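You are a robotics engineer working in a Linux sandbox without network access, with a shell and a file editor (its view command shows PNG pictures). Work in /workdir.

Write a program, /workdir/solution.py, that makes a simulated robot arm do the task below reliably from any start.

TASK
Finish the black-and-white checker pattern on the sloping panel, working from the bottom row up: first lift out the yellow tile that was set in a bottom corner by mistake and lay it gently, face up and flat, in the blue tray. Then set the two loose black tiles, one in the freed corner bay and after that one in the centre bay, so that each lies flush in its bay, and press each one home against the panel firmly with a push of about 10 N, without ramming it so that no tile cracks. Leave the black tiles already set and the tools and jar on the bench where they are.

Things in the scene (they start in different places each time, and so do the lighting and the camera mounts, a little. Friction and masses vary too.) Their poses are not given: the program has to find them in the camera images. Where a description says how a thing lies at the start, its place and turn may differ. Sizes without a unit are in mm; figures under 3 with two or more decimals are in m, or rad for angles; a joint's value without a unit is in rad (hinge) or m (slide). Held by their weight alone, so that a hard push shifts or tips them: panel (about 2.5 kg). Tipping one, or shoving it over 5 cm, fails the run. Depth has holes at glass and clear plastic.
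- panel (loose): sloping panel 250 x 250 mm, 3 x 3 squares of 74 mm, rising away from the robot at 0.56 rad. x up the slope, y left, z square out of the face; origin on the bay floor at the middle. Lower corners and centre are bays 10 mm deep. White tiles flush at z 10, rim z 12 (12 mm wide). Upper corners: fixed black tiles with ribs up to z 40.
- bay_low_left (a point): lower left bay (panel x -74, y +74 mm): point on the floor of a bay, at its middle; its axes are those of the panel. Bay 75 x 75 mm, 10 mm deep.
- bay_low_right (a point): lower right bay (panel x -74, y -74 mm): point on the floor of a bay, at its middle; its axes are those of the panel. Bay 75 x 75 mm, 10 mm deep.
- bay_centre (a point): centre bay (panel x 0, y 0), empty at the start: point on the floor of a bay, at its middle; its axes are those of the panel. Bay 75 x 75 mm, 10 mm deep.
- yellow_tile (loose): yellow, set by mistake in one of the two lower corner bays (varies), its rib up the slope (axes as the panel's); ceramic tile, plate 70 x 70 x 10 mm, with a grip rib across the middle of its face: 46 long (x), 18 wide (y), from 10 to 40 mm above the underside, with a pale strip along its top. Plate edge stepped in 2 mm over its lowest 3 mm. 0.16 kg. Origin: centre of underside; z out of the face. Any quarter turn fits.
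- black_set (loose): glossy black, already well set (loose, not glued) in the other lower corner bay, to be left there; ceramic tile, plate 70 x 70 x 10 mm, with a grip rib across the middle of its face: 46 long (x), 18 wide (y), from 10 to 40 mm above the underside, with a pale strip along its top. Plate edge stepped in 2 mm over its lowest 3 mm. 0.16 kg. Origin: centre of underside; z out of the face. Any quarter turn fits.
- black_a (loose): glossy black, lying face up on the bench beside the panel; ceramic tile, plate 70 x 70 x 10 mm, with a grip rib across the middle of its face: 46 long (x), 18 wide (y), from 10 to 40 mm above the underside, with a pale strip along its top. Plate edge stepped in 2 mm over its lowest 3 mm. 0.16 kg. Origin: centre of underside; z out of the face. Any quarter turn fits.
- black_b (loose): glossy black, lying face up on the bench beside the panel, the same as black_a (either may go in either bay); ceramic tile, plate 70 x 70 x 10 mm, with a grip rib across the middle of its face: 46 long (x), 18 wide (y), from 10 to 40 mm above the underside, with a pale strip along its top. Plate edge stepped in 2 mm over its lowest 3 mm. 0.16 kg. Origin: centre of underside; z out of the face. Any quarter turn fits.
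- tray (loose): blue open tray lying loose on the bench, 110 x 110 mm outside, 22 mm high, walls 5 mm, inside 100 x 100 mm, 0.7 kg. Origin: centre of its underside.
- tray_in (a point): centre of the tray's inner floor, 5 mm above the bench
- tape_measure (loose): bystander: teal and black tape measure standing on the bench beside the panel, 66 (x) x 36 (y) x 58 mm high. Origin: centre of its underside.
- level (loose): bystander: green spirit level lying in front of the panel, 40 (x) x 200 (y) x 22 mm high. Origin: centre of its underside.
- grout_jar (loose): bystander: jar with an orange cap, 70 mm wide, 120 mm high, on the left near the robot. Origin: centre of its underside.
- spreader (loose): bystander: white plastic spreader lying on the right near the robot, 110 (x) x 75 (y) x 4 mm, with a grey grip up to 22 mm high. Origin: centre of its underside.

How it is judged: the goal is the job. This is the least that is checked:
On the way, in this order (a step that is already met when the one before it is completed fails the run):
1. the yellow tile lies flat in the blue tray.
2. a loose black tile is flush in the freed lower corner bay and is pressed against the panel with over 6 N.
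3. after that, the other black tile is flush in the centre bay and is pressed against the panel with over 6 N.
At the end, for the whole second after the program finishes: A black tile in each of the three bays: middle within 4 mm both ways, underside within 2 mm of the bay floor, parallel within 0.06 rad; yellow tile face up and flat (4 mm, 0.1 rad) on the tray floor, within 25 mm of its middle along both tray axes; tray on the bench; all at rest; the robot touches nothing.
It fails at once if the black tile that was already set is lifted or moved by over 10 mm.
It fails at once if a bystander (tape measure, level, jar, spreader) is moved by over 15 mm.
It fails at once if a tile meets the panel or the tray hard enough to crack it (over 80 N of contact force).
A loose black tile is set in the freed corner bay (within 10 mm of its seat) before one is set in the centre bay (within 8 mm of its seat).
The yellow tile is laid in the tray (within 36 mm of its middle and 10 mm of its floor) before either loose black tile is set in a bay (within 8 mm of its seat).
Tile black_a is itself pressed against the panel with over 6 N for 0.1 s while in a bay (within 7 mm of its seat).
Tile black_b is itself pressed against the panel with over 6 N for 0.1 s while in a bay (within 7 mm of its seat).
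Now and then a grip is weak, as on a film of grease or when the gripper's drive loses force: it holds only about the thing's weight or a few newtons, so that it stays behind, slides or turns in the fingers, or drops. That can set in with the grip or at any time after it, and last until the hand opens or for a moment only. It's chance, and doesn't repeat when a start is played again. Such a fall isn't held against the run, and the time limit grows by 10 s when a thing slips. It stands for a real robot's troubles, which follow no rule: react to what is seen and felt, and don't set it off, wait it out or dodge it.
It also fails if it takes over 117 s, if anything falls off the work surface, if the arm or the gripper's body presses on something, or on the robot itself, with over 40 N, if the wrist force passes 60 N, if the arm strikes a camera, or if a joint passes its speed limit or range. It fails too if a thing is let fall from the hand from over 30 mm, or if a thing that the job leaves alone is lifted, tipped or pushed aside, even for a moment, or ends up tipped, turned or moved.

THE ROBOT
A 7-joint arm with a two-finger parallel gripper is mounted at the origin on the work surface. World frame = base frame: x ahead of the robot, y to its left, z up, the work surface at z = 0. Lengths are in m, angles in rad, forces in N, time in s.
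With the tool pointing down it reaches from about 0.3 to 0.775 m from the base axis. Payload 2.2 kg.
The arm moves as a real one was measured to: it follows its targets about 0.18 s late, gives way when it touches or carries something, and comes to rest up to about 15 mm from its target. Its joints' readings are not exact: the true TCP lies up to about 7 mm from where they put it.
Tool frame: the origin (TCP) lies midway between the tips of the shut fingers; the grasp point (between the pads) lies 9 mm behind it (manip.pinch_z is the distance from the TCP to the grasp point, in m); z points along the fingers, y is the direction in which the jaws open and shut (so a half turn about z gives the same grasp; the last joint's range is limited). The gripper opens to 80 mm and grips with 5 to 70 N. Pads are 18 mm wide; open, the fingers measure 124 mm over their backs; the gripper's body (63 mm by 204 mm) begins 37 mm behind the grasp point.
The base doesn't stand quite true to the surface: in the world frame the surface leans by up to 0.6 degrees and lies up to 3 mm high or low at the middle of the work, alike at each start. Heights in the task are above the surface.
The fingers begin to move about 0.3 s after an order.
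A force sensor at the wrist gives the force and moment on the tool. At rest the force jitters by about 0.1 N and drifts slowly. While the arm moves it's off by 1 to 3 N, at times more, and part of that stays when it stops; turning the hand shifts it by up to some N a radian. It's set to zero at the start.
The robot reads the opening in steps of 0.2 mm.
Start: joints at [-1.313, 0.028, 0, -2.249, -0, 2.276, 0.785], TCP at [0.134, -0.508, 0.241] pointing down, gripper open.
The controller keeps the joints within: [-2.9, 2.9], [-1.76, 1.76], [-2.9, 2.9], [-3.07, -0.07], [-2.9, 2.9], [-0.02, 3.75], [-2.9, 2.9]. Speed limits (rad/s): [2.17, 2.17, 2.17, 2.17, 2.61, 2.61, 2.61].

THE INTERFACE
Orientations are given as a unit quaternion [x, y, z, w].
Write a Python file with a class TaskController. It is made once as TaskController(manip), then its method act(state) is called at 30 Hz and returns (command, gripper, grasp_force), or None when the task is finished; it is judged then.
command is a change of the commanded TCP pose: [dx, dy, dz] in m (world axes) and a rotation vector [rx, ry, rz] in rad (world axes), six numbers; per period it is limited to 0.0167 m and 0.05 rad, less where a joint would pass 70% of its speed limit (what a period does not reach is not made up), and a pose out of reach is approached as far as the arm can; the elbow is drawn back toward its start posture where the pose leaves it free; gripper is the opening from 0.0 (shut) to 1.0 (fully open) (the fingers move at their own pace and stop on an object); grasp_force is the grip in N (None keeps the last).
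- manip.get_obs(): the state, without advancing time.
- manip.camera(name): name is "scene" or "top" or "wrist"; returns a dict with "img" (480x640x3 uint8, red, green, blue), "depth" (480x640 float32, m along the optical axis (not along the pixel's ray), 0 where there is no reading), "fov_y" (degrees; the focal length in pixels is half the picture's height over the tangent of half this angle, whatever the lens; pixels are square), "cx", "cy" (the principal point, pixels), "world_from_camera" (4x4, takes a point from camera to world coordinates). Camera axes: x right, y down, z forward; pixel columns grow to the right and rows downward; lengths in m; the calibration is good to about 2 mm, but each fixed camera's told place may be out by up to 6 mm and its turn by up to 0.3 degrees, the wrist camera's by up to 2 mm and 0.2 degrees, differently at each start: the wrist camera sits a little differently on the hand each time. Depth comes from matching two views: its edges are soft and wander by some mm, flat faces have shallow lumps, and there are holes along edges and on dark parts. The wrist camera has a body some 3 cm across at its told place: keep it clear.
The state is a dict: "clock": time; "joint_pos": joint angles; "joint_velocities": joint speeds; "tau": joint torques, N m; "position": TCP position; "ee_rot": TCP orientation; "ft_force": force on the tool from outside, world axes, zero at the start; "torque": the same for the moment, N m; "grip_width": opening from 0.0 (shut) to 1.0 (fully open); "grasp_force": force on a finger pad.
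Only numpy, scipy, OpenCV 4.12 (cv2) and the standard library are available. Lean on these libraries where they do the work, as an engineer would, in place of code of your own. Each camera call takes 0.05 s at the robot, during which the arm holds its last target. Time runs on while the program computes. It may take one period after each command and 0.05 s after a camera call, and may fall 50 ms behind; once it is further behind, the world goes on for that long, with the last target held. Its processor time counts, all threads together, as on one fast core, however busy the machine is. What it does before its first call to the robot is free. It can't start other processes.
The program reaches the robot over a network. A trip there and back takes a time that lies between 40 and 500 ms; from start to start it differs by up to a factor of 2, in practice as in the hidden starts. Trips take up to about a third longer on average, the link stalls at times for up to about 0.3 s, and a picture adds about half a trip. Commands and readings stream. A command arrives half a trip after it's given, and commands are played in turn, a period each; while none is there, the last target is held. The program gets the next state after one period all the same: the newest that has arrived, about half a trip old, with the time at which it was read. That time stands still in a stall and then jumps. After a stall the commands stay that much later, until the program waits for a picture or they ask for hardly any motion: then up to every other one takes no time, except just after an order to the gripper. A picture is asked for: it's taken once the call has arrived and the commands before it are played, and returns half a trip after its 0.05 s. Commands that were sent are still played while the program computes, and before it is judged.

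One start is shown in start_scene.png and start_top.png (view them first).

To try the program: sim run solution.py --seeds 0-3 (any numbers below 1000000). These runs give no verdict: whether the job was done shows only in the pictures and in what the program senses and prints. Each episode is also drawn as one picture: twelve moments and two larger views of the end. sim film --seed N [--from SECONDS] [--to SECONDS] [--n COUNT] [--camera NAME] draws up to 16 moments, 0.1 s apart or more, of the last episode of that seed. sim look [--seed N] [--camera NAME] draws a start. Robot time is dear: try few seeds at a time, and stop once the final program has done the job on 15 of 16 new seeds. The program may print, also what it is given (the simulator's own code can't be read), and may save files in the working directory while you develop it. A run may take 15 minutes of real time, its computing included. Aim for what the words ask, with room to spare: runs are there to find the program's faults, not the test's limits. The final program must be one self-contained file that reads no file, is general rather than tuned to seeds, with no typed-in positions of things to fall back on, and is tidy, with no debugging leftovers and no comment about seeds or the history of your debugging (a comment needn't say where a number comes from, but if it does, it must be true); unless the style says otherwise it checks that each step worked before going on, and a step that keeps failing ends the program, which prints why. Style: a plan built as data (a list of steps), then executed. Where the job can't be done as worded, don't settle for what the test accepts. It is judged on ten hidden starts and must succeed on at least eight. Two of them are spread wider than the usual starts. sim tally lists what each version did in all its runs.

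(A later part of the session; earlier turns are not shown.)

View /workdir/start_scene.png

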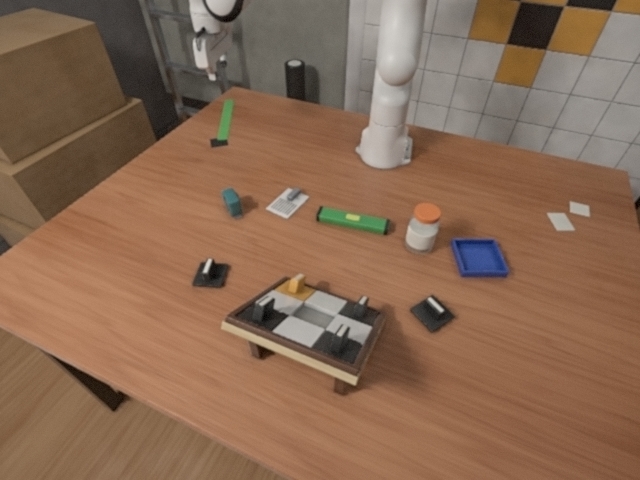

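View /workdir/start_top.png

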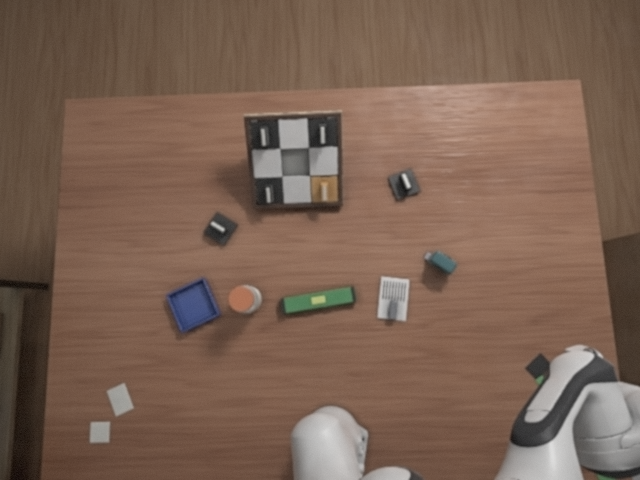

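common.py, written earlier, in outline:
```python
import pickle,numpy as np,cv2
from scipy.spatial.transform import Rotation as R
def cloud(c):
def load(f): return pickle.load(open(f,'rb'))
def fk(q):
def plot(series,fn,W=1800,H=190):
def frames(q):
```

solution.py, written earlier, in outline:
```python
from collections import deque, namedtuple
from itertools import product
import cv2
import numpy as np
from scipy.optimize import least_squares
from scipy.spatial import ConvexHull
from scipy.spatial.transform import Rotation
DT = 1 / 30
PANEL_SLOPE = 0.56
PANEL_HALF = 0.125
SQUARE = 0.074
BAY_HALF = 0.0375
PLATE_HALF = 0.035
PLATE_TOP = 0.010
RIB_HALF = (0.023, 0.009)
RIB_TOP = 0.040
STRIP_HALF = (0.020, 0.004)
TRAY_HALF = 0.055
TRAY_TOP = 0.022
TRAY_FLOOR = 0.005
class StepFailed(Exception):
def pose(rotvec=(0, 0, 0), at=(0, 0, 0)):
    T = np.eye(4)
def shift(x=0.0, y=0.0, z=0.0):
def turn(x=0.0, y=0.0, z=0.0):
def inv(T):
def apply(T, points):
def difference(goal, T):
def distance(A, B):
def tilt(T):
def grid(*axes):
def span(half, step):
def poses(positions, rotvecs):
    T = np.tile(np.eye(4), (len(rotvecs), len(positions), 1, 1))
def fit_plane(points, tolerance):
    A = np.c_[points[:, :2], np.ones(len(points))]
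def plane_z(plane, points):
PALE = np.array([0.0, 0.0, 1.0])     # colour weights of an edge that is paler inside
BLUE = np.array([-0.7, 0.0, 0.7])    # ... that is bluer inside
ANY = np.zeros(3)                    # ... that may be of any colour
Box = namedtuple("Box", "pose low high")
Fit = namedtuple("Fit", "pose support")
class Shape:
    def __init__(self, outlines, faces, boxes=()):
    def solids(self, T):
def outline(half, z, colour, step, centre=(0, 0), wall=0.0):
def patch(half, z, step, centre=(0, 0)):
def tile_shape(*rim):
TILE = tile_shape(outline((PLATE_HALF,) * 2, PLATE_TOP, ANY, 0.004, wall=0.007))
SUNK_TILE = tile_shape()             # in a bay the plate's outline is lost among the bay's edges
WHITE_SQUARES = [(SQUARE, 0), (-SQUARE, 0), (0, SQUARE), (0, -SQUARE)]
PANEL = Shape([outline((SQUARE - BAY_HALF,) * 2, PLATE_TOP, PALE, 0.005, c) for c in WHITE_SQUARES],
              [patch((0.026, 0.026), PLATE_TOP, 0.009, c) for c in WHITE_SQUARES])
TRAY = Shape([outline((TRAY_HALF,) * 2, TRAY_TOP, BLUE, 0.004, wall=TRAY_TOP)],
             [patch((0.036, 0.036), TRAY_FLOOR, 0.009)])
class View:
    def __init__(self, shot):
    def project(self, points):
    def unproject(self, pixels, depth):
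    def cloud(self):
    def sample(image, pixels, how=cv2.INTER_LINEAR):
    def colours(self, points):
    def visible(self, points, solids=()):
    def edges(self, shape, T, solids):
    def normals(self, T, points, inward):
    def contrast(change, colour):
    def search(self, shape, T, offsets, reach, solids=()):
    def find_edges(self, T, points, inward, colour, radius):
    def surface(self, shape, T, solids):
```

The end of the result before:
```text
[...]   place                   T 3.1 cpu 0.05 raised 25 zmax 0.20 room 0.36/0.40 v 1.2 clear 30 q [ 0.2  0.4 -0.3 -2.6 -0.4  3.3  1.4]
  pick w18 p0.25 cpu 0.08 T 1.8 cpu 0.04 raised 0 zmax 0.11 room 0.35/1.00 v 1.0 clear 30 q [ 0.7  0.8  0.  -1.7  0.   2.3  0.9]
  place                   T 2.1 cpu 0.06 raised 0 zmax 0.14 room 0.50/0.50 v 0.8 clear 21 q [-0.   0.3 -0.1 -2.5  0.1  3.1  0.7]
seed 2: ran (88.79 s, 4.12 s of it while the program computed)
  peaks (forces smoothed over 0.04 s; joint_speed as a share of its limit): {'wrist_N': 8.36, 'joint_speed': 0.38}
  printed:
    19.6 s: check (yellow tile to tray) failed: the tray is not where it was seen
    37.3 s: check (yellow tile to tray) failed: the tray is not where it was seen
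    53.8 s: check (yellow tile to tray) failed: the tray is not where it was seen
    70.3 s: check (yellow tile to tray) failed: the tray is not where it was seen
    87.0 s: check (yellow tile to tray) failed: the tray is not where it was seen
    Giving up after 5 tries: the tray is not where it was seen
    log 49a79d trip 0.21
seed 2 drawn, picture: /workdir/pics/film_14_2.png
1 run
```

```bash
cd /workdir; cat > show.py <<'E'
import sys,pickle,cv2,numpy as np
import solution as S
from solution import *
np.set_printoptions(precision=3,suppress=True,linewidth=170)
L=pickle.load(open(f'data/r_{sys.argv[1]}.pkl','rb'))
a=int(sys.argv[2]) if len(sys.argv)>2 else 3
ims=[]
for i,(n,s,k) in list(enumerate(L['pics']))[a:a+12]:
    v=View(s);im=s['img'][...,::-1].copy();y=40
    for e in L['ev']:
        if e[0]=='fit' and e[1]==i:
            sh=getattr(S,e[2]);p,_,_=v.edges(sh,e[3],[Box(*b) for b in e[5]])
            if len(p):
              for u in v.project(apply(e[3],p))[0]: cv2.circle(im,(int(u[0]*16),int(u[1]*16)),20,(0,0,255) if 'TILE' in e[2] else (0,200,0),-1,cv2.LINE_AA,4)
            cv2.putText(im,f'{e[2]} {e[4]:.2f}',(5,y),0,.6,(0,255,255),2);y+=22
    tk=L['ticks'][min(k,len(L['ticks'])-1)]
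    cv2.putText(im,f'#{i} {tk[0]["clock"]:.1f}s {L["ticks"][k-1][2]}',(5,18),0,.6,(0,255,255),2);ims.append(im)
while len(ims)%3: ims.append(ims[0]*0)
cv2.imwrite('m.png',np.vstack([np.hstack(ims[k:k+3]) for k in range(0,len(ims),3)]))
E
cat > tl.py <<'E'
import sys,pickle,numpy as np
from solution import *
np.set_printoptions(precision=1,suppress=True,linewidth=170)
L=pickle.load(open(f'data/r_{sys.argv[1]}.pkl','rb'));T=L['ticks']
t0,t1=(float(sys.argv[2]),float(sys.argv[3])) if len(sys.argv)>2 else (0,0)
every=int(sys.argv[4]) if len(sys.argv)>4 else 4
for i,(st,r,name,goal,axis,held) in enumerate(T):
    last=i+1==len(T) or T[i+1][2]!=name
    if (last and not t1) or (t0<st['clock']<t1 and (i%every==0 or last)):
        s=f"{st['clock']:6.2f} {name:32s} w {st['grip_width']*80:4.1f} g {st['grasp_force']:4.1f}"
        if goal is not None:
            tool=pose(Rotation.from_quat(st['ee_rot']).as_rotvec(),st['position']);e=-difference(goal,tool)
            y=goal[:3,1];x=np.cross(axis,y);B=np.array([x,-y,axis])
            s+=f" e {B@e[:3]*1e3} r {B@e[3:]*1e3} F {B@st['ft_force']}"
        else: s+=f" p {st['position']*1e3} F {st['ft_force']}"
        print(s)
E
python show.py 49a79d; python tl.py 49a79d | head -40
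```

View /workdir/m.png

```text
  0.00 survey.wait                      w 80.0 g  0.0 p [ 134.  -508.   242.1] F [0. 0. 0.]
  4.89 grasp.travel.play                w 46.1 g  0.0 p [540.3 -50.5 125. ] F [0.  0.7 0.4]
  5.16 grasp.look.wait                  w 46.1 g  0.0 p [568.4   1.6 112.8] F [-0.2  1.9  0.2]
  7.29 grasp.approach                   w 46.1 g  0.0 e [-0.3  0.3  3.2] r [-3.  -0.5  1.5] F [-0.4  1.   0.8]
  8.35 grasp.close.wait                 w 17.5 g 39.7 p [615.4   6.6  54.2] F [-4.6  1.1  3.5]
  9.58 grasp.glide                      w 17.5 g 39.6 p [610.9  10.   73.3] F [ 0.3  1.4 -2.2]
 11.47 carry.travel.play                w 17.5 g 39.6 p [451.5 169.5 107.6] F [ 0.1  1.7 -2.1]
 11.75 carry.measure.look.wait          w 17.5 g 39.6 p [409.1 221.5 102.2] F [ 0.   2.3 -1.6]
 13.97 lay.approach                     w 17.5 g 39.6 e [0.3 0.4 3.6] r [ -5.5   4.4 -11.7] F [-0.4  1.4 -2.5]
 17.02 lay.push                         w 17.5 g 39.6 e [0.5 0.4 0.6] r [-0.  -0.1 -0.3] F [-0.6  0.4  1. ]
 17.28 release.let_go                   w 17.5 g 39.6 p [419.3 244.5  24.6] F [-0.7  0.4  1. ]
 17.77 release.let_go.open.wait         w 31.5 g  0.0 p [419.2 245.8  24.9] F [-0.1  1.3 -0.2]
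 18.71 release.let_go.glide             w 46.1 g  0.0 p [425.1 249.4  48.4] F [-0.1  1.6 -0.2]
 18.96 check.look.wait                  w 46.1 g  0.0 p [427.4 251.3  70.5] F [0.2 2.  0. ]
 20.27 find.search.open.wait            w 57.5 g  0.0 p [427.5 251.8  79.1] F [ 0.2  1.5 -0.5]
 20.54 find.search.wait                 w 71.8 g  0.0 p [427.5 251.8  79.1] F [ 0.4  1.4 -0.6]
 22.28 grasp.travel.play                w 67.4 g  0.0 p [426.4 250.3  78.4] F [0.4 1.2 0.2]
 22.55 grasp.look.wait                  w 46.6 g  0.0 p [421.3 247.6  77.9] F [ 0.5  1.1 -0.4]
 24.94 grasp.approach                   w 46.1 g  0.0 e [-1.7 -1.7  3.1] r [ 1.6 -4.6 -2.2] F [-0.2  1.4 -0.2]
 26.05 grasp.close.wait                 w 17.5 g 40.0 p [418.3 247.   26. ] F [-0.4  0.6  1. ]
 27.28 grasp.glide                      w 17.5 g 40.0 p [422.6 249.7  45.1] F [ 0.3  1.5 -3. ]
 27.84 carry.travel.play                w 17.5 g 40.0 p [425.6 252.1  74.7] F [-0.3  1.3 -2.3]
 28.12 carry.measure.look.wait          w 17.5 g 40.0 p [424.8 251.3  76.7] F [ 0.1  1.4 -2.3]
 30.63 lay.approach                     w 17.5 g 40.0 e [-4.4 -4.4 -0.6] r [ 1.  -1.6 -6.5] F [-0.8  0.8 -2.1]
 34.88 lay.push                         w 17.5 g 40.0 e [-0.   0.5  1. ] r [ 0.3 -1.5 -0.1] F [-0.4 -0.2  1.5]
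 35.14 release.let_go                   w 17.5 g 40.0 p [416.7 246.3  26.2] F [-0.5 -0.2  1.4]
 35.67 release.let_go.open.wait         w 33.2 g  0.0 p [418.4 247.4  27.4] F [ 0.5  1.3 -0. ]
 36.60 release.let_go.glide             w 46.1 g  0.0 p [422. 250.  48.] F [ 0.3  1.1 -0.6]
 36.88 check.look.wait                  w 46.1 g  0.0 p [425.  252.2  74.4] F [ 0.5  0.9 -0.1]
 38.03 find.search.open.wait            w 56.0 g  0.0 p [425.2 252.4  81. ] F [ 0.1  1.5 -0.1]
 38.33 find.search.wait                 w 71.8 g  0.0 p [425.2 252.4  81. ] F [ 0.3  1.6 -0. ]
 39.75 grasp.travel.play                w 72.0 g  0.0 p [425.  251.7  80.8] F [0.3 1.5 0.1]
 40.04 grasp.look.wait                  w 53.8 g  0.0 p [420.7 249.   78.4] F [-0.7  1.  -0.2]
 42.59 grasp.approach                   w 46.1 g  0.0 e [-0.8 -2.1  1.1] r [-2.6 -7.5 -3. ] F [-0.2  1.1  0.4]
 43.62 grasp.close.wait                 w 17.5 g 40.0 p [417.4 247.7  25.7] F [-0.3  1.1  0.2]
 44.88 grasp.glide                      w 17.5 g 40.0 p [420.8 250.   40.5] F [-0.3  1.2 -2.1]
 45.46 carry.travel.play                w 17.5 g 40.0 p [424.7 252.6  74.3] F [ 0.1  1.6 -2. ]
 45.73 carry.measure.look.wait          w 17.5 g 40.0 p [424.  252.3  76.8] F [ 0.2  1.  -2.8]
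 48.34 lay.approach                     w 17.5 g 40.0 e [-3.2 -2.6 -0.4] r [ 8.5  1.8 -4.8] F [-0.2  1.3 -2.1]
 51.35 lay.push                         w 17.5 g 40.0 e [0.7 0.2 1.3] r [ 2.1 -0.6  7. ] F [-0.4  1.4  1.2]
```

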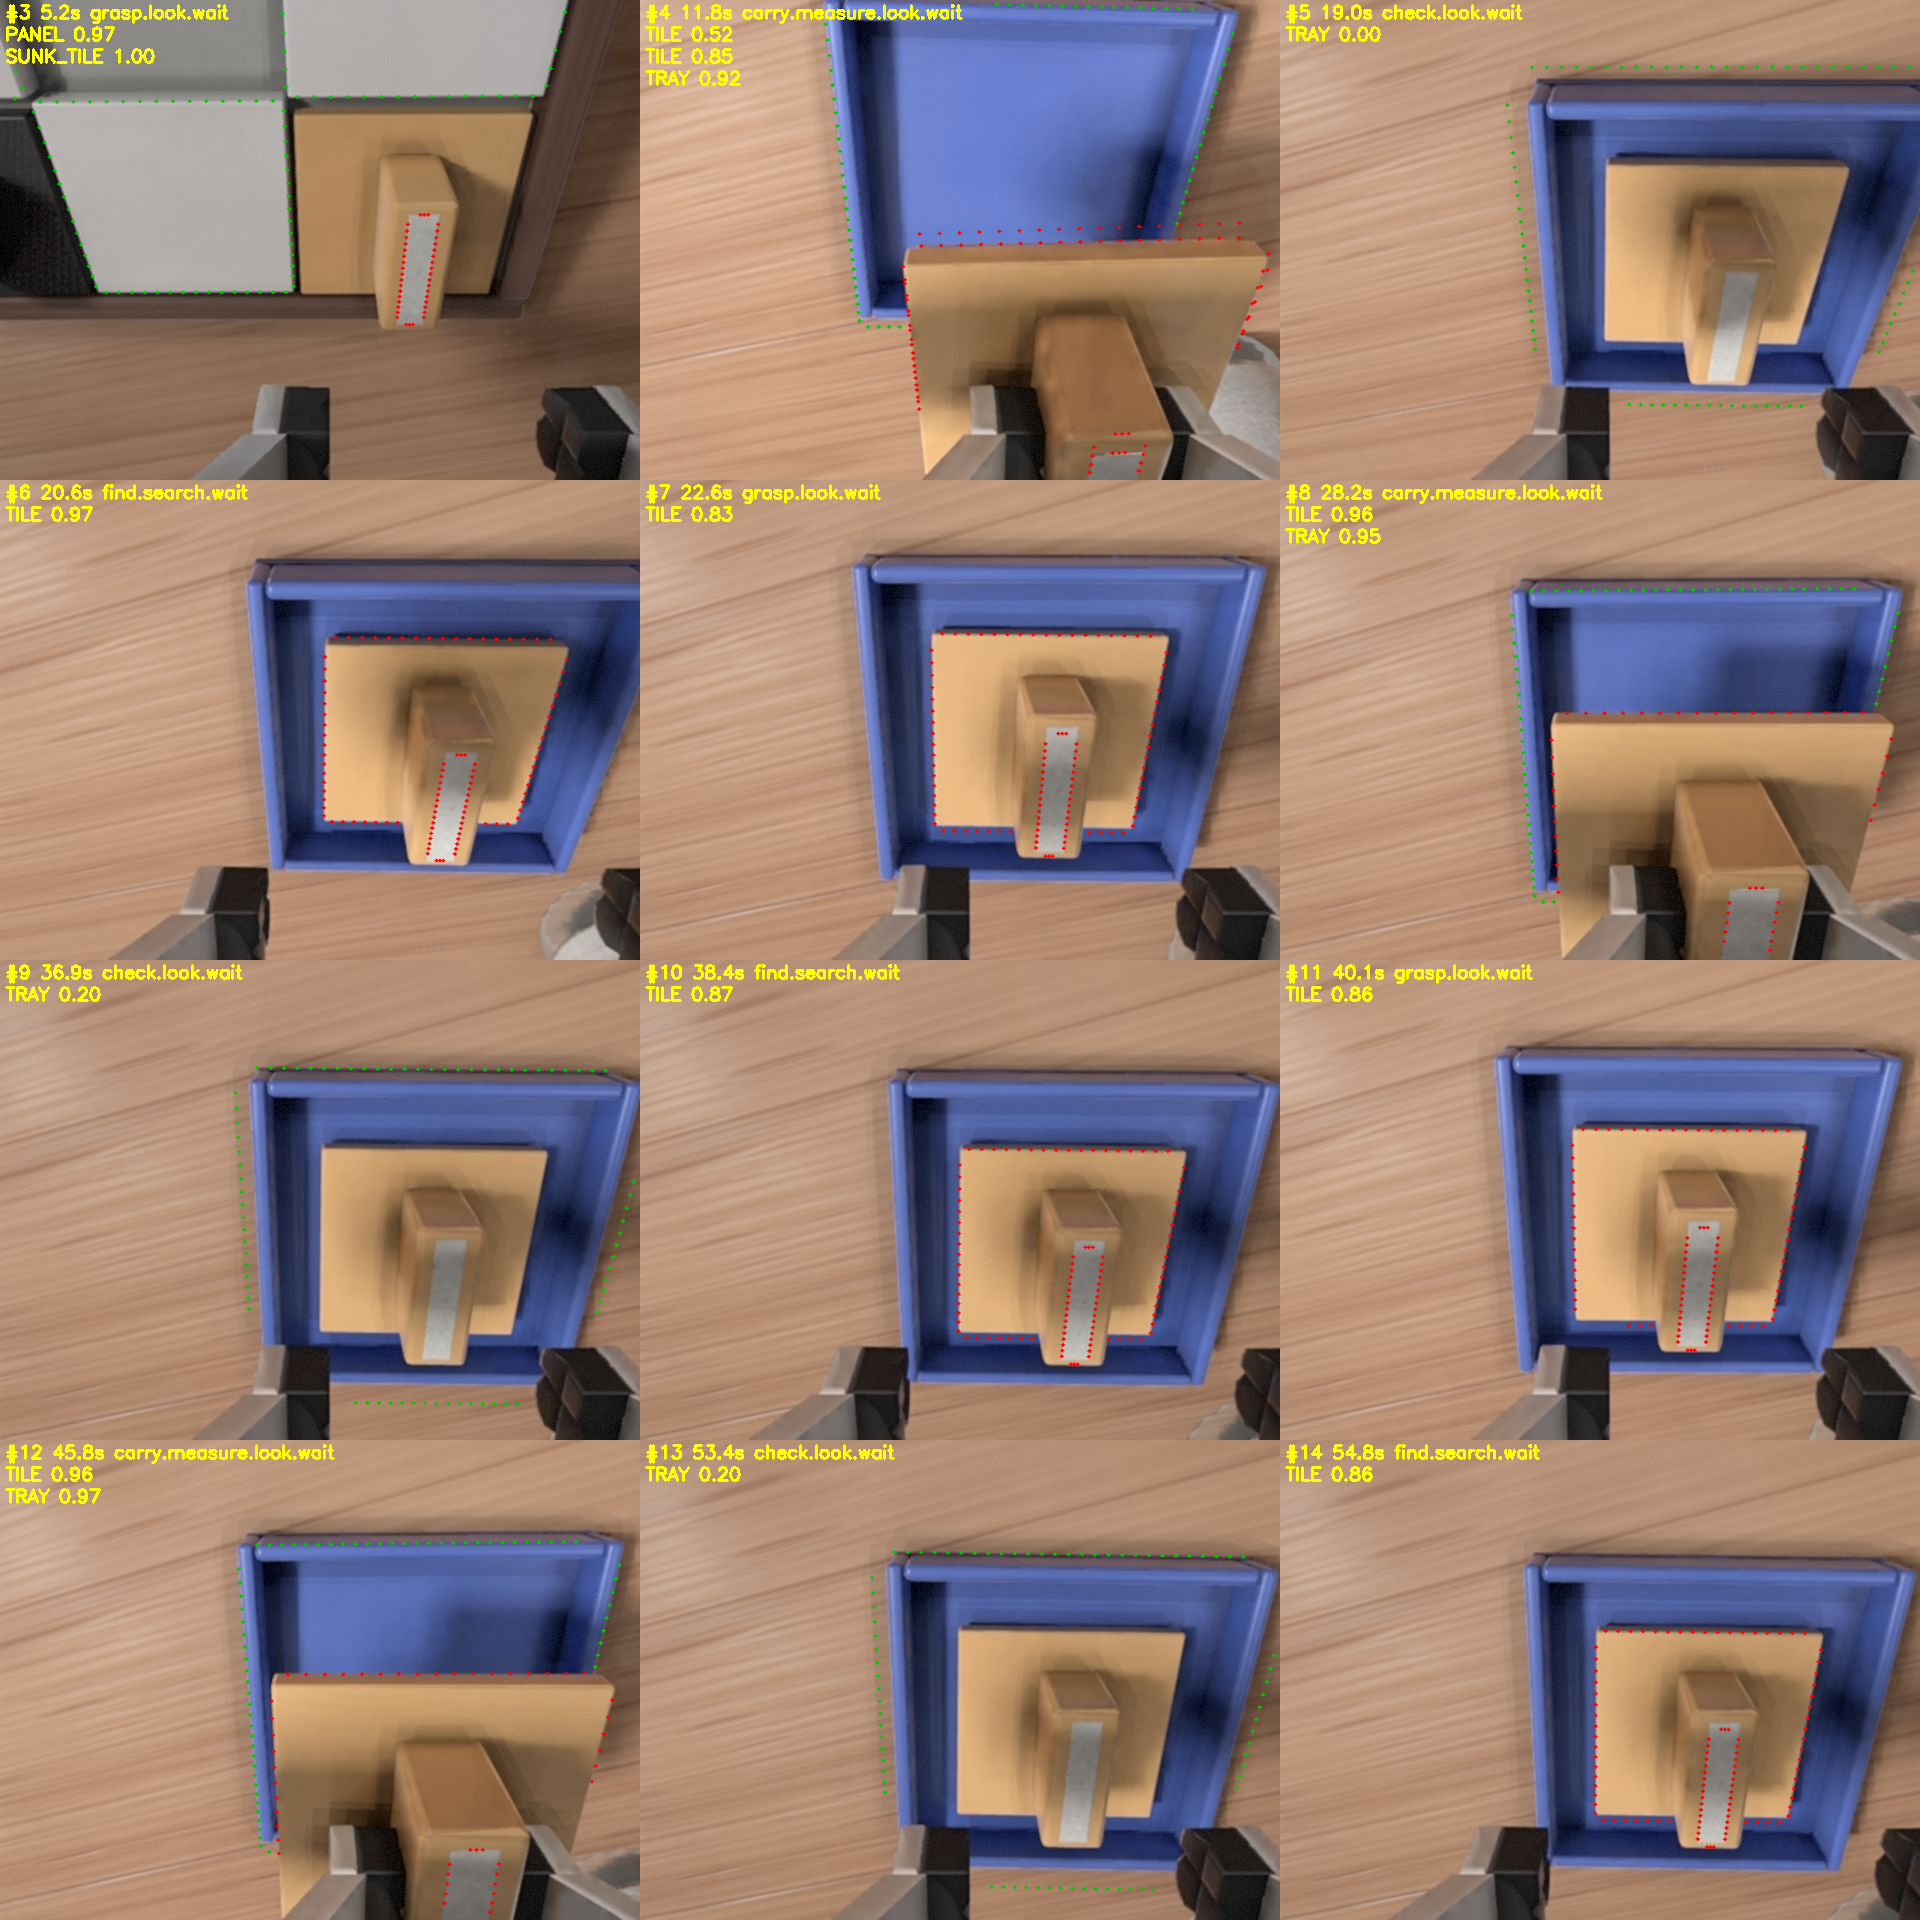

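```bash
cd /workdir; python tl.py 49a79d 5.3 17.8 5; cat > ident.py <<'E'
import sys
from common import *
import solution as S
def prep(h):
    L=load(f'data/r_{h}.pkl');T=L['ticks'];st0=T[0][0]
    P=S.pose(R.from_quat(st0['ee_rot']).as_rotvec(),st0['position']);P=S.kinematics(Q0)[1];C=[]
    for st,r,*_ in T:
        if r is not None: P=P.copy();P[:3,3]+=r[0][:3];P[:3,:3]=R.from_rotvec(r[0][3:]).as_matrix()@P[:3,:3]
        C.append(P)
    return L,T,C
if __name__=='__main__':
  D=[prep(h) for h in sys.argv[1:]]
  for extra in (0,1,2,3):
    A=[];b=[]
    for L,T,C in D:
        CL=np.array([t[0]['clock'] for t in T]);lag=round(L['trip']*30)+extra
        for i in range(30,len(T)):
            st=T[i][0];V=st['joint_velocities']
            if np.abs(np.diff(CL[i-20:i+1])-1/30).max()>.03 or np.abs(V).max()>.15: continue
            Tt,J=fk(st['joint_pos']);dx=S.difference(C[i-lag],Tt)
            n=np.linalg.svd(J)[2][-1]; dq=np.linalg.pinv(J)@dx; v=J@V
            A.append((np.c_[J[:3].T@dx[:3],J[3:].T@dx[3:],np.diag(dq),-J[:3].T@v[:3],-J[3:].T@v[3:],-np.diag(V),np.eye(7)],n));b.append(st['tau']-grav(st['joint_pos']))
    Kq=np.array([40,30,50,25,35,25,10.])
    for it in range(6):
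        AA=[];bb=[]
        for (a,n),y in zip(A,b):
            u=Kq*n;u/=np.linalg.norm(u);Pn=np.eye(7)-np.outer(u,u);AA.append(Pn@a);bb.append(Pn@y)
        AA=np.vstack(AA);bb=np.hstack(bb);x=np.linalg.lstsq(AA,bb,rcond=None)[0];Kq=np.abs(x[2:9])
    print(extra,len(A),np.std(AA@x-bb).round(3),x[:2].round(1),x[2:9].round(1),x[9:11].round(1),x[11:18].round(1),x[18:].round(2))
  for L,T,C in D:
    V=np.array([t[0]['joint_velocities'] for t in T]);TA=np.array([t[0]['tau']-grav(t[0]['joint_pos']) for t in T]);fr=np.array([t[5] is None for t in T])&(np.abs(V).max(1)<.2)
    print([(np.median(TA[fr&(V[:,j]>.01),j]).round(2).item(),np.median(TA[fr&(V[:,j]<-.01),j]).round(2).item()) for j in range(7)])
E
python ident.py 49a79d 2>/dev/null
```

```text
  5.88 grasp.approach                   w 46.1 g  0.0 e [ 0.3 -1.  64.4] r [ 1. 41. -4.] F [-0.2  1.3  0.8]
  6.01 grasp.approach                   w 46.1 g  0.0 e [ 0.3 -0.9 64.4] r [ 1.1 41.  -3.7] F [-0.3  1.5  0.9]
  6.20 grasp.approach                   w 46.1 g  0.0 e [ 1.3 -1.5 62.2] r [ 2.  29.8 -3. ] F [0.1 1.6 0.6]
  6.37 grasp.approach                   w 46.1 g  0.0 e [ 0.3 -1.5 54.4] r [ 3.8 17.8 -1.3] F [-0.6  2.   0.8]
  6.53 grasp.approach                   w 46.1 g  0.0 e [-1.  -1.1 44.6] r [ 4.5 10.6  0.8] F [-0.2  0.9  0.1]
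  6.67 grasp.approach                   w 46.1 g  0.0 e [-1.7 -0.8 35.7] r [4.  5.9 3.7] F [-0.9  0.9  0.3]
  6.87 grasp.approach                   w 46.1 g  0.0 e [-1.8 -0.4 23.9] r [2.2 2.1 8.7] F [0.2 1.7 0.9]
  7.04 grasp.approach                   w 46.1 g  0.0 e [-1.2 -0.2 14.1] r [ 0.3  0.  11.4] F [-0.4  1.8  0.7]
  7.20 grasp.approach                   w 46.1 g  0.0 e [-0.7  0.   6.3] r [-1.9 -0.4  6.2] F [-0.6  1.3  0.7]
  7.29 grasp.approach                   w 46.1 g  0.0 e [-0.3  0.3  3.2] r [-3.  -0.5  1.5] F [-0.4  1.   0.8]
  7.33 grasp.close.wait                 w 46.1 g  0.0 p [611.5   6.2  56.3] F [-0.7  1.6  0.2]
  7.53 grasp.close.wait                 w 46.1 g  0.0 p [614.1   6.5  54. ] F [-0.3  1.2  0.4]
  7.68 grasp.close.wait                 w 46.1 g  0.0 p [614.7   6.8  53.8] F [-0.5  1.   0.2]
  7.86 grasp.close.wait                 w 46.1 g  0.0 p [614.9   7.1  53.9] F [-0.7  1.3  0.3]
  8.04 grasp.close.wait                 w 39.8 g  0.0 p [615.1   7.2  54.1] F [-0.3  1.4  0.3]
  8.21 grasp.close.wait                 w 23.8 g  0.0 p [615.3   7.2  54.2] F [-0.5  1.4  0.2]
  8.35 grasp.close.wait                 w 17.5 g 39.7 p [615.4   6.6  54.2] F [-4.6  1.1  3.5]
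  8.52 grasp.glide                      w 17.5 g 39.7 p [615.5   6.6  54.3] F [-7.6  0.9  4.1]
  8.71 grasp.glide                      w 17.5 g 39.7 p [615.5   6.6  54.3] F [-7.7  0.9  4. ]
  8.87 grasp.glide                      w 17.5 g 39.7 p [615.5   6.6  54.3] F [-7.3  0.9  4.1]
  9.03 grasp.glide                      w 17.5 g 39.7 p [615.5   6.6  54.3] F [-6.5  0.7  2.8]
  9.21 grasp.glide                      w 17.5 g 39.6 p [615.8   7.1  54.9] F [-0.3  1.  -2.6]
  9.37 grasp.glide                      w 17.5 g 39.6 p [615.5   7.3  59. ] F [-0.3  0.8 -2.3]
  9.53 grasp.glide                      w 17.5 g 39.6 p [612.6   8.8  68.9] F [-0.5  0.6 -2.5]
  9.58 grasp.glide                      w 17.5 g 39.6 p [610.9  10.   73.3] F [ 0.3  1.4 -2.2]
  9.62 carry.travel.play                w 17.5 g 39.6 p [609.9  10.6  75.8] F [-0.5  1.4 -1.8]
  9.88 carry.travel.play                w 17.5 g 39.6 p [601.3  12.7  89.9] F [-0.5  1.6 -2.2]
  9.99 carry.travel.play                w 17.5 g 39.6 p [598.8  12.8  92.6] F [-0.4  1.4 -1.3]
 10.19 carry.travel.play                w 17.5 g 39.6 p [597.1  12.5  95.4] F [-0.7  1.1 -2.6]
 10.37 carry.travel.play                w 17.5 g 39.6 p [598.5  11.8 106.9] F [-0.5  0.8 -2.1]
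 10.51 carry.travel.play                w 17.5 g 39.6 p [599.6  11.3 121.2] F [-0.1  1.5 -1.6]
 10.67 carry.travel.play                w 17.5 g 39.6 p [596.4  14.  134.8] F [ 0.7  1.2 -1.3]
 10.88 carry.travel.play                w 17.5 g 39.6 p [576.6  33.5 135.1] F [-0.3  0.5 -1. ]
 11.03 carry.travel.play                w 17.5 g 39.6 p [548.6  63.7 127.1] F [ 0.   1.1 -1.7]
 11.20 carry.travel.play                w 17.5 g 39.6 p [511.1 103.7 118.9] F [ 0.2  1.8 -1.1]
 11.35 carry.travel.play                w 17.5 g 39.6 p [477.5 139.8 112.9] F [-1.6  1.  -2.8]
 11.47 carry.travel.play                w 17.5 g 39.6 p [451.5 169.5 107.6] F [ 0.1  1.7 -2.1]
 11.51 carry.measure.look.wait          w 17.5 g 39.6 p [444.5 177.  106.3] F [-0.1  2.1 -2.5]
 11.71 carry.measure.look.wait          w 17.5 g 39.6 p [412.7 215.4 102.7] F [-0.6  2.5 -1.9]
 11.75 carry.measure.look.wait          w 17.5 g 39.6 p [409.1 221.5 102.2] F [ 0.   2.3 -1.6]
 12.45 lay.approach                     w 17.5 g 39.6 e [-12.6  -6.9  66.5] r [ -3.7 -20.1  45.7] F [-0.1  1.2 -2.4]
 12.61 lay.approach                     w 17.5 g 39.6 e [-12.6  -6.9  66.5] r [ -3.7 -20.   45.6] F [-0.2  1.  -2.5]
 12.78 lay.approach                     w 17.5 g 39.6 e [-12.4  -6.4  66.2] r [ -3.  -18.8  41.9] F [-0.5  1.6 -2. ]
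 12.95 lay.approach                     w 17.5 g 39.6 e [-9.8 -4.7 61.5] r [ -2.5 -10.1  27.5] F [ 0.2  1.1 -1.8]
 13.10 lay.approach                     w 17.5 g 39.6 e [-7.5 -3.9 53. ] r [-6.3  2.2 16.2] F [ 0.   1.4 -2. ]
 13.28 lay.approach                     w 17.5 g 39.6 e [-4.9 -2.6 41.8] r [-8.4 10.   6.2] F [-0.2  2.1 -2.2]
 13.42 lay.approach                     w 17.5 g 39.6 e [-3.1 -1.5 32.9] r [-8.7 11.8  0.5] F [-0.4  0.8 -2.3]
 13.61 lay.approach                     w 17.5 g 39.6 e [-1.3 -0.3 22. ] r [-7.3  9.9 -4.8] F [-0.1  0.8 -2.3]
 13.75 lay.approach                     w 17.5 g 39.6 e [-0.4  0.2 14.1] r [-6.  7. -8.] F [-0.   1.1 -2.7]
 13.94 lay.approach                     w 17.5 g 39.6 e [0.2 0.4 4.7] r [ -5.6   4.7 -11.3] F [-0.2  1.4 -2.7]
 13.97 lay.approach                     w 17.5 g 39.6 e [0.3 0.4 3.6] r [ -5.5   4.4 -11.7] F [-0.4  1.4 -2.5]
 14.12 lay.push                         w 17.5 g 39.6 e [0.6 0.5 6.5] r [ -5.    3.2 -12.8] F [-0.1  1.4 -2.5]
 14.24 lay.push                         w 17.5 g 39.6 e [0.9 0.6 5.2] r [ -4.5   2.  -13.4] F [-0.2  1.4 -2.5]
 14.43 lay.push                         w 17.5 g 39.6 e [1.  0.6 4.5] r [ -4.    1.  -13.8] F [-0.1  1.3 -2.2]
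 14.62 lay.push                         w 17.5 g 39.6 e [1.2 0.8 4.5] r [ -3.4   0.2 -13.9] F [-0.3  1.6 -2.1]
 14.76 lay.push                         w 17.5 g 39.6 e [1.3 0.8 4.2] r [ -3.2  -0.3 -14.1] F [-0.2  1.4 -2.3]
 14.96 lay.push                         w 17.5 g 39.6 e [1.1 0.6 3. ] r [ -3.5  -0.3 -14.5] F [-0.4  1.2 -2.3]
 15.11 lay.push                         w 17.5 g 39.6 e [1.  0.4 2.3] r [ -3.7  -0.1 -14.5] F [-0.9  1.5 -2.3]
 15.28 lay.push                         w 17.5 g 39.6 e [0.8 0.3 1.5] r [ -3.3  -0.  -12.3] F [-0.6  1.4 -2.1]
 15.45 lay.push                         w 17.5 g 39.6 e [0.7 0.2 0.7] r [-2.6  0.  -9.1] F [-0.3  1.2 -0.8]
 15.62 lay.push                         w 17.5 g 39.6 e [0.6 0.2 0.7] r [-1.9  0.1 -6.6] F [-0.6  1.  -0.4]
 15.78 lay.push                         w 17.5 g 39.6 e [0.6 0.3 0.7] r [-1.2  0.  -4.2] F [-0.5  0.9 -0.6]
 15.95 lay.push                         w 17.5 g 39.6 e [0.6 0.4 0.7] r [-0.5 -0.1 -2.2] F [-0.6  0.9 -0.3]
 16.09 lay.push                         w 17.5 g 39.6 e [0.6 0.4 0.7] r [-0.2 -0.2 -1.1] F [-0.8  0.8  0.1]
 16.27 lay.push                         w 17.5 g 39.6 e [0.5 0.4 0.6] r [-0.1 -0.1 -0.5] F [-0.6  0.6  0.3]
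 16.45 lay.push                         w 17.5 g 39.6 e [0.5 0.4 0.6] r [-0.  -0.1 -0.3] F [-0.7  0.5  0.6]
 16.61 lay.push                         w 17.5 g 39.6 e [0.5 0.4 0.6] r [-0.  -0.1 -0.3] F [-0.7  0.7  0.6]
 16.79 lay.push                         w 17.5 g 39.6 e [0.5 0.4 0.6] r [-0.  -0.1 -0.3] F [-0.6  0.5  0.7]
 16.96 lay.push                         w 17.5 g 39.6 e [0.5 0.4 0.6] r [-0.  -0.1 -0.3] F [-0.8  0.5  0.9]
 17.02 lay.push                         w 17.5 g 39.6 e [0.5 0.4 0.6] r [-0.  -0.1 -0.3] F [-0.6  0.4  1. ]
 17.09 release.let_go                   w 17.5 g 39.6 p [419.3 244.5  24.6] F [-0.6  0.5  0.9]
 17.28 release.let_go                   w 17.5 g 39.6 p [419.3 244.5  24.6] F [-0.7  0.4  1. ]
 17.46 release.let_go.open.wait         w 17.5 g 39.6 p [419.3 244.5  24.6] F [-0.5  0.4  0.9]
 17.60 release.let_go.open.wait         w 17.7 g 15.8 p [419.2 244.5  24.6] F [-0.7  0.7  0.9]
 17.77 release.let_go.open.wait         w 31.5 g  0.0 p [419.2 245.8  24.9] F [-0.1  1.3 -0.2]
0 598 0.213 [158.2  10.9] [75.3 28.7 42.1 23.7 30.4 15.9  9.6] [5.7 1.5] [37.5 10.8  8.6 10.6  3.2  2.6 -0.6] [-0.49  0.17  0.03  0.08 -0.18  0.    0.22]
1 598 0.185 [185.7  10.2] [49.2 31.5 28.5 23.7 38.3 17.7 11.2] [11.2  1.2] [18.7 10.8 -0.1 10.6  7.9  3.   0.7] [-0.4   0.13 -0.02  0.04 -0.26 -0.02  0.24]
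2 598 0.158 [216.1   9.8] [38.7 34.4 22.3 23.3 46.2 19.3 12.5] [15.6  1.2] [ 9.2 10.6 -4.6 10.5 11.7  3.3  1.5] [-0.35  0.07 -0.05 -0.   -0.34 -0.04  0.25]
3 598 0.135 [248.7   9.4] [33.9 37.2 19.  22.7 53.7 20.8 13.6] [18.8  1.2] [ 4.  10.1 -6.9 10.2 14.2  3.5  1.8] [-0.32  0.01 -0.08 -0.04 -0.4  -0.06  0.27]
[(0.34, -0.84), (0.93, -1.88), (0.77, -0.95), (0.81, -1.83), (1.18, -0.8), (0.5, -0.41), (0.53, -0.53)]
```

```bash
cd /workdir; python tl.py 49a79d 22.5 25 4; python tl.py 49a79d 28.1 33 4;  python tl.py 49a79d 45.7 49 4
```

```text
 22.52 grasp.look.wait                  w 47.3 g  0.0 p [422.2 247.9  77.9] F [ 0.2  1.4 -0.7]
 22.55 grasp.look.wait                  w 46.6 g  0.0 p [421.3 247.6  77.9] F [ 0.5  1.1 -0.4]
 23.15 grasp.approach                   w 46.1 g  0.0 e [-0.1 -1.4 54.2] r [ 8.  21.6  5.9] F [-0.4  1.1  0.4]
 23.27 grasp.approach                   w 46.1 g  0.0 e [-0.1 -1.4 54.2] r [ 8.  21.6  5.9] F [-0.4  1.3  0.2]
 23.40 grasp.approach                   w 46.1 g  0.0 e [-0.2 -1.4 54.2] r [ 8.  21.5  6. ] F [-0.5  1.5  0.2]
 23.54 grasp.approach                   w 46.1 g  0.0 e [-0.2 -1.8 53.5] r [ 7.4 15.3  5. ] F [-0.2  1.4  0.4]
 23.69 grasp.approach                   w 46.1 g  0.0 e [-1.3 -2.7 50.3] r [6.2 6.  3.6] F [-0.3  1.1  0.7]
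 23.82 grasp.approach                   w 46.1 g  0.0 e [-2.4 -3.  44.6] r [5.  1.1 2.5] F [-0.2  1.1  0.8]
 23.96 grasp.approach                   w 46.1 g  0.0 e [-3.2 -3.6 36. ] r [ 3.  -1.9  1.3] F [-0.4  1.   0. ]
 24.07 grasp.approach                   w 46.1 g  0.0 e [-4.1 -4.4 28.5] r [ 1.3 -3.   0.4] F [0.1 1.  0. ]
 24.21 grasp.approach                   w 46.1 g  0.0 e [-5.4 -5.5 20.2] r [-0.3 -2.9 -0.3] F [0.1 1.2 0.4]
 24.35 grasp.approach                   w 46.1 g  0.0 e [-6.5 -6.8 12.3] r [-1.5 -2.6 -1.4] F [-0.6  0.5  0.1]
 24.45 grasp.approach                   w 46.1 g  0.0 e [-6.8 -7.2  8. ] r [-2.2 -2.1 -1.9] F [-0.4  1.1 -0.2]
 24.62 grasp.approach                   w 46.1 g  0.0 e [-5.8 -6.   4.4] r [-2.3 -1.7 -2.2] F [-0.1  1.  -0.1]
 24.74 grasp.approach                   w 46.1 g  0.0 e [-4.3 -4.4  3.6] r [-1.1 -2.4 -2.3] F [-0.5  1.  -0.2]
 24.85 grasp.approach                   w 46.1 g  0.0 e [-2.8 -2.9  3.4] r [ 0.5 -3.8 -2.3] F [-0.4  1.1  0.1]
 24.94 grasp.approach                   w 46.1 g  0.0 e [-1.7 -1.7  3.1] r [ 1.6 -4.6 -2.2] F [-0.2  1.4 -0.2]
 28.12 carry.measure.look.wait          w 17.5 g 40.0 p [424.8 251.3  76.7] F [ 0.1  1.4 -2.3]
 28.88 lay.approach                     w 17.5 g 40.0 e [ 5.1  4.7 51.9] r [-5.7 17.4 -4.2] F [ 0.2  1.2 -2. ]
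 29.00 lay.approach                     w 17.5 g 40.0 e [ 5.1  4.7 51.9] r [-5.7 17.4 -4.2] F [ 0.2  1.1 -2. ]
 29.10 lay.approach                     w 17.5 g 40.0 e [ 5.1  4.7 51.9] r [-5.7 17.4 -4.2] F [ 0.2  1.2 -1.9]
 29.27 lay.approach                     w 17.5 g 40.0 e [ 3.3  2.8 50.4] r [-8.8 20.5 -4.2] F [-0.2  1.1 -2.5]
 29.41 lay.approach                     w 17.5 g 40.0 e [ 0.6 -0.2 47.3] r [-9.5 19.5 -4.8] F [-0.5  1.  -2. ]
 29.55 lay.approach                     w 17.5 g 40.0 e [-1.4 -2.7 42.7] r [-8.  15.7 -5.8] F [-0.1  1.5 -1.8]
 29.68 lay.approach                     w 17.5 g 40.0 e [-2.3 -4.1 36.4] r [-6.3 12.3 -6.9] F [-0.8  1.  -1.6]
 29.78 lay.approach                     w 17.5 g 40.0 e [-2.5 -4.7 29.8] r [-4.5  9.  -8.1] F [-0.7  1.2 -2.1]
 29.95 lay.approach                     w 17.5 g 40.0 e [-2.9 -5.3 19.2] r [-2.2  4.9 -9.6] F [-0.6  0.4 -1.7]
 30.07 lay.approach                     w 17.5 g 40.0 e [-3.7 -5.9 11.6] r [-1.4  2.8 -9.8] F [ 0.1  0.7 -2.8]
 30.21 lay.approach                     w 17.5 g 40.0 e [-4.8 -6.4  5.1] r [-1.2  1.6 -9.6] F [-0.8  1.6 -2.4]
 30.35 lay.approach                     w 17.5 g 40.0 e [-5.7 -6.6  0.9] r [-0.9  0.8 -9.1] F [-0.5  1.1 -1.9]
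 30.45 lay.approach                     w 17.5 g 40.0 e [-5.8 -6.3 -0.5] r [-0.7  0.4 -8.5] F [-0.5  0.9 -2.2]
 30.61 lay.approach                     w 17.5 g 40.0 e [-4.7 -4.7 -0.7] r [ 0.6 -1.2 -6.7] F [-0.6  1.2 -2.2]
 30.63 lay.approach                     w 17.5 g 40.0 e [-4.4 -4.4 -0.6] r [ 1.  -1.6 -6.5] F [-0.8  0.8 -2.1]
 30.63 lay.approach                     w 17.5 g 40.0 e [-4.4 -4.4 -0.6] r [ 1.  -1.6 -6.5] F [-0.8  0.8 -2.1]
 31.01 lay.push                         w 17.5 g 40.0 e [-0.4 -0.4  6.4] r [ 6.1 -7.7 -3.4] F [-0.4  0.9 -1.9]
 31.13 lay.push                         w 17.5 g 40.0 e [-0.1 -0.   6.3] r [ 6.3 -7.9 -3.1] F [-0.4  0.9 -2.1]
 31.28 lay.push                         w 17.5 g 40.0 e [0.4 0.5 6.2] r [ 6.8 -8.5 -2.5] F [-0.4  1.1 -2.3]
 31.40 lay.push                         w 17.5 g 40.0 e [0.9 1.  6.2] r [ 7.2 -9.1 -2. ] F [-0.3  1.4 -2.3]
 31.53 lay.push                         w 17.5 g 40.0 e [1.1 1.2 5.9] r [ 7.2 -9.1 -1.8] F [-0.3  1.4 -2.1]
 31.68 lay.push                         w 17.5 g 40.0 e [0.5 0.7 4.8] r [ 5.6 -7.3 -1.8] F [-0.5  1.2 -1.5]
 31.82 lay.push                         w 17.5 g 40.0 e [-0.1  0.2  3.6] r [ 3.9 -5.5 -1.7] F [-0.1  1.3 -2.1]
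 31.93 lay.push                         w 17.5 g 40.0 e [-0.2  0.1  3. ] r [ 3.3 -4.9 -1.5] F [-0.5  1.6 -2.1]
 32.08 lay.push                         w 17.5 g 40.0 e [-0.   0.3  2.7] r [ 3.1 -4.8 -1.2] F [-0.6  1.3 -2.5]
 32.20 lay.push                         w 17.5 g 40.0 e [0.  0.4 2.5] r [ 3.  -4.6 -1. ] F [-0.7  1.4 -2.2]
 32.34 lay.push                         w 17.5 g 40.0 e [-0.   0.3  2.1] r [ 2.5 -4.1 -0.9] F [-0.3  1.4 -2. ]
 32.45 lay.push                         w 17.5 g 40.0 e [-0.1  0.3  1.6] r [ 2.1 -3.6 -0.9] F [-0.8  1.2 -2. ]
 32.61 lay.push                         w 17.5 g 40.0 e [-0.   0.4  1.3] r [ 1.8 -3.3 -0.8] F [-1.   0.6 -0.6]
 32.75 lay.push                         w 17.5 g 40.0 e [-0.1  0.4  1.3] r [ 1.7 -3.2 -0.7] F [-0.8  0.6 -0.7]
 32.87 lay.push                         w 17.5 g 40.0 e [-0.1  0.4  1.3] r [ 1.6 -3.  -0.6] F [-0.9  0.6 -0.5]
 32.98 lay.push                         w 17.5 g 40.0 e [-0.1  0.4  1.2] r [ 1.4 -2.8 -0.5] F [-1.   0.6 -0.3]
 45.73 carry.measure.look.wait          w 17.5 g 40.0 p [424.  252.3  76.8] F [ 0.2  1.  -2.8]
 46.48 lay.approach                     w 17.5 g 40.0 e [ 3.8  6.2 55.5] r [-4.1 26.2 -7. ] F [-0.2  1.4 -2.1]
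 46.62 lay.approach                     w 17.5 g 40.0 e [ 3.8  6.2 55.5] r [-4.2 26.2 -7. ] F [-0.2  1.4 -2.4]
 46.74 lay.approach                     w 17.5 g 40.0 e [ 3.6  6.  55.4] r [-4.5 26.6 -6.8] F [-0.2  1.5 -2.1]
 46.87 lay.approach                     w 17.5 g 40.0 e [ 1.7  4.1 53.7] r [-7.1 28.9 -5.8] F [-0.2  1.2 -2.1]
 47.02 lay.approach                     w 17.5 g 40.0 e [-1.   0.8 50. ] r [-5.6 24.8 -5. ] F [ 0.1  1.1 -2. ]
 47.16 lay.approach                     w 17.5 g 40.0 e [-2.8 -1.7 44.3] r [-3.1 19.9 -4.4] F [-1.1  1.1 -2.6]
 47.27 lay.approach                     w 17.5 g 40.0 e [-3.5 -2.9 38.3] r [-0.9 16.1 -4.2] F [-0.5  0.6 -2.2]
 47.42 lay.approach                     w 17.5 g 40.0 e [-3.7 -3.6 29. ] r [ 2.1 11.2 -4.3] F [-0.3  0.9 -1.8]
 47.52 lay.approach                     w 17.5 g 40.0 e [-3.9 -4.1 22.7] r [ 3.5  8.8 -4.6] F [-1.   0.8 -1.7]
 47.67 lay.approach                     w 17.5 g 40.0 e [-4.6 -5.2 13.1] r [ 4.6  6.3 -5.1] F [-0.5  1.3 -1.8]
 47.79 lay.approach                     w 17.5 g 40.0 e [-5.3 -6.1  7. ] r [ 4.6  5.4 -5.7] F [-0.8  1.1 -2.5]
 47.96 lay.approach                     w 17.5 g 40.0 e [-5.9 -6.9  1.5] r [ 4.5  4.9 -6.4] F [-0.1  1.1 -2.6]
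 48.08 lay.approach                     w 17.5 g 40.0 e [-5.5 -6.3 -0.2] r [ 4.9  4.6 -6.4] F [-0.2  1.  -2.3]
 48.22 lay.approach                     w 17.5 g 40.0 e [-4.5 -4.6 -0.7] r [ 6.3  3.7 -5.7] F [-0.5  1.2 -2.3]
 48.34 lay.approach                     w 17.5 g 40.0 e [-3.2 -2.6 -0.4] r [ 8.5  1.8 -4.8] F [-0.2  1.3 -2.1]
 48.49 lay.push                         w 17.5 g 40.0 e [-1.8 -0.3  6.1] r [11.3 -0.7 -3.7] F [-0.3  1.1 -1.7]
 48.62 lay.push                         w 17.5 g 40.0 e [-1.   1.2  6.4] r [13.  -2.2 -2.8] F [-0.6  1.2 -2.3]
 48.74 lay.push                         w 17.5 g 40.0 e [-0.5  2.   6.3] r [13.5 -2.9 -2. ] F [-0.6  1.3 -2.5]
 48.87 lay.push                         w 17.5 g 40.0 e [-0.2  2.1  5.7] r [12.6 -3.2 -0.4] F [-0.6  1.1 -2. ]
 48.98 lay.push                         w 17.5 g 40.0 e [-0.   1.7  4.8] r [10.9 -3.   1. ] F [-0.5  1.6 -2.3]
```

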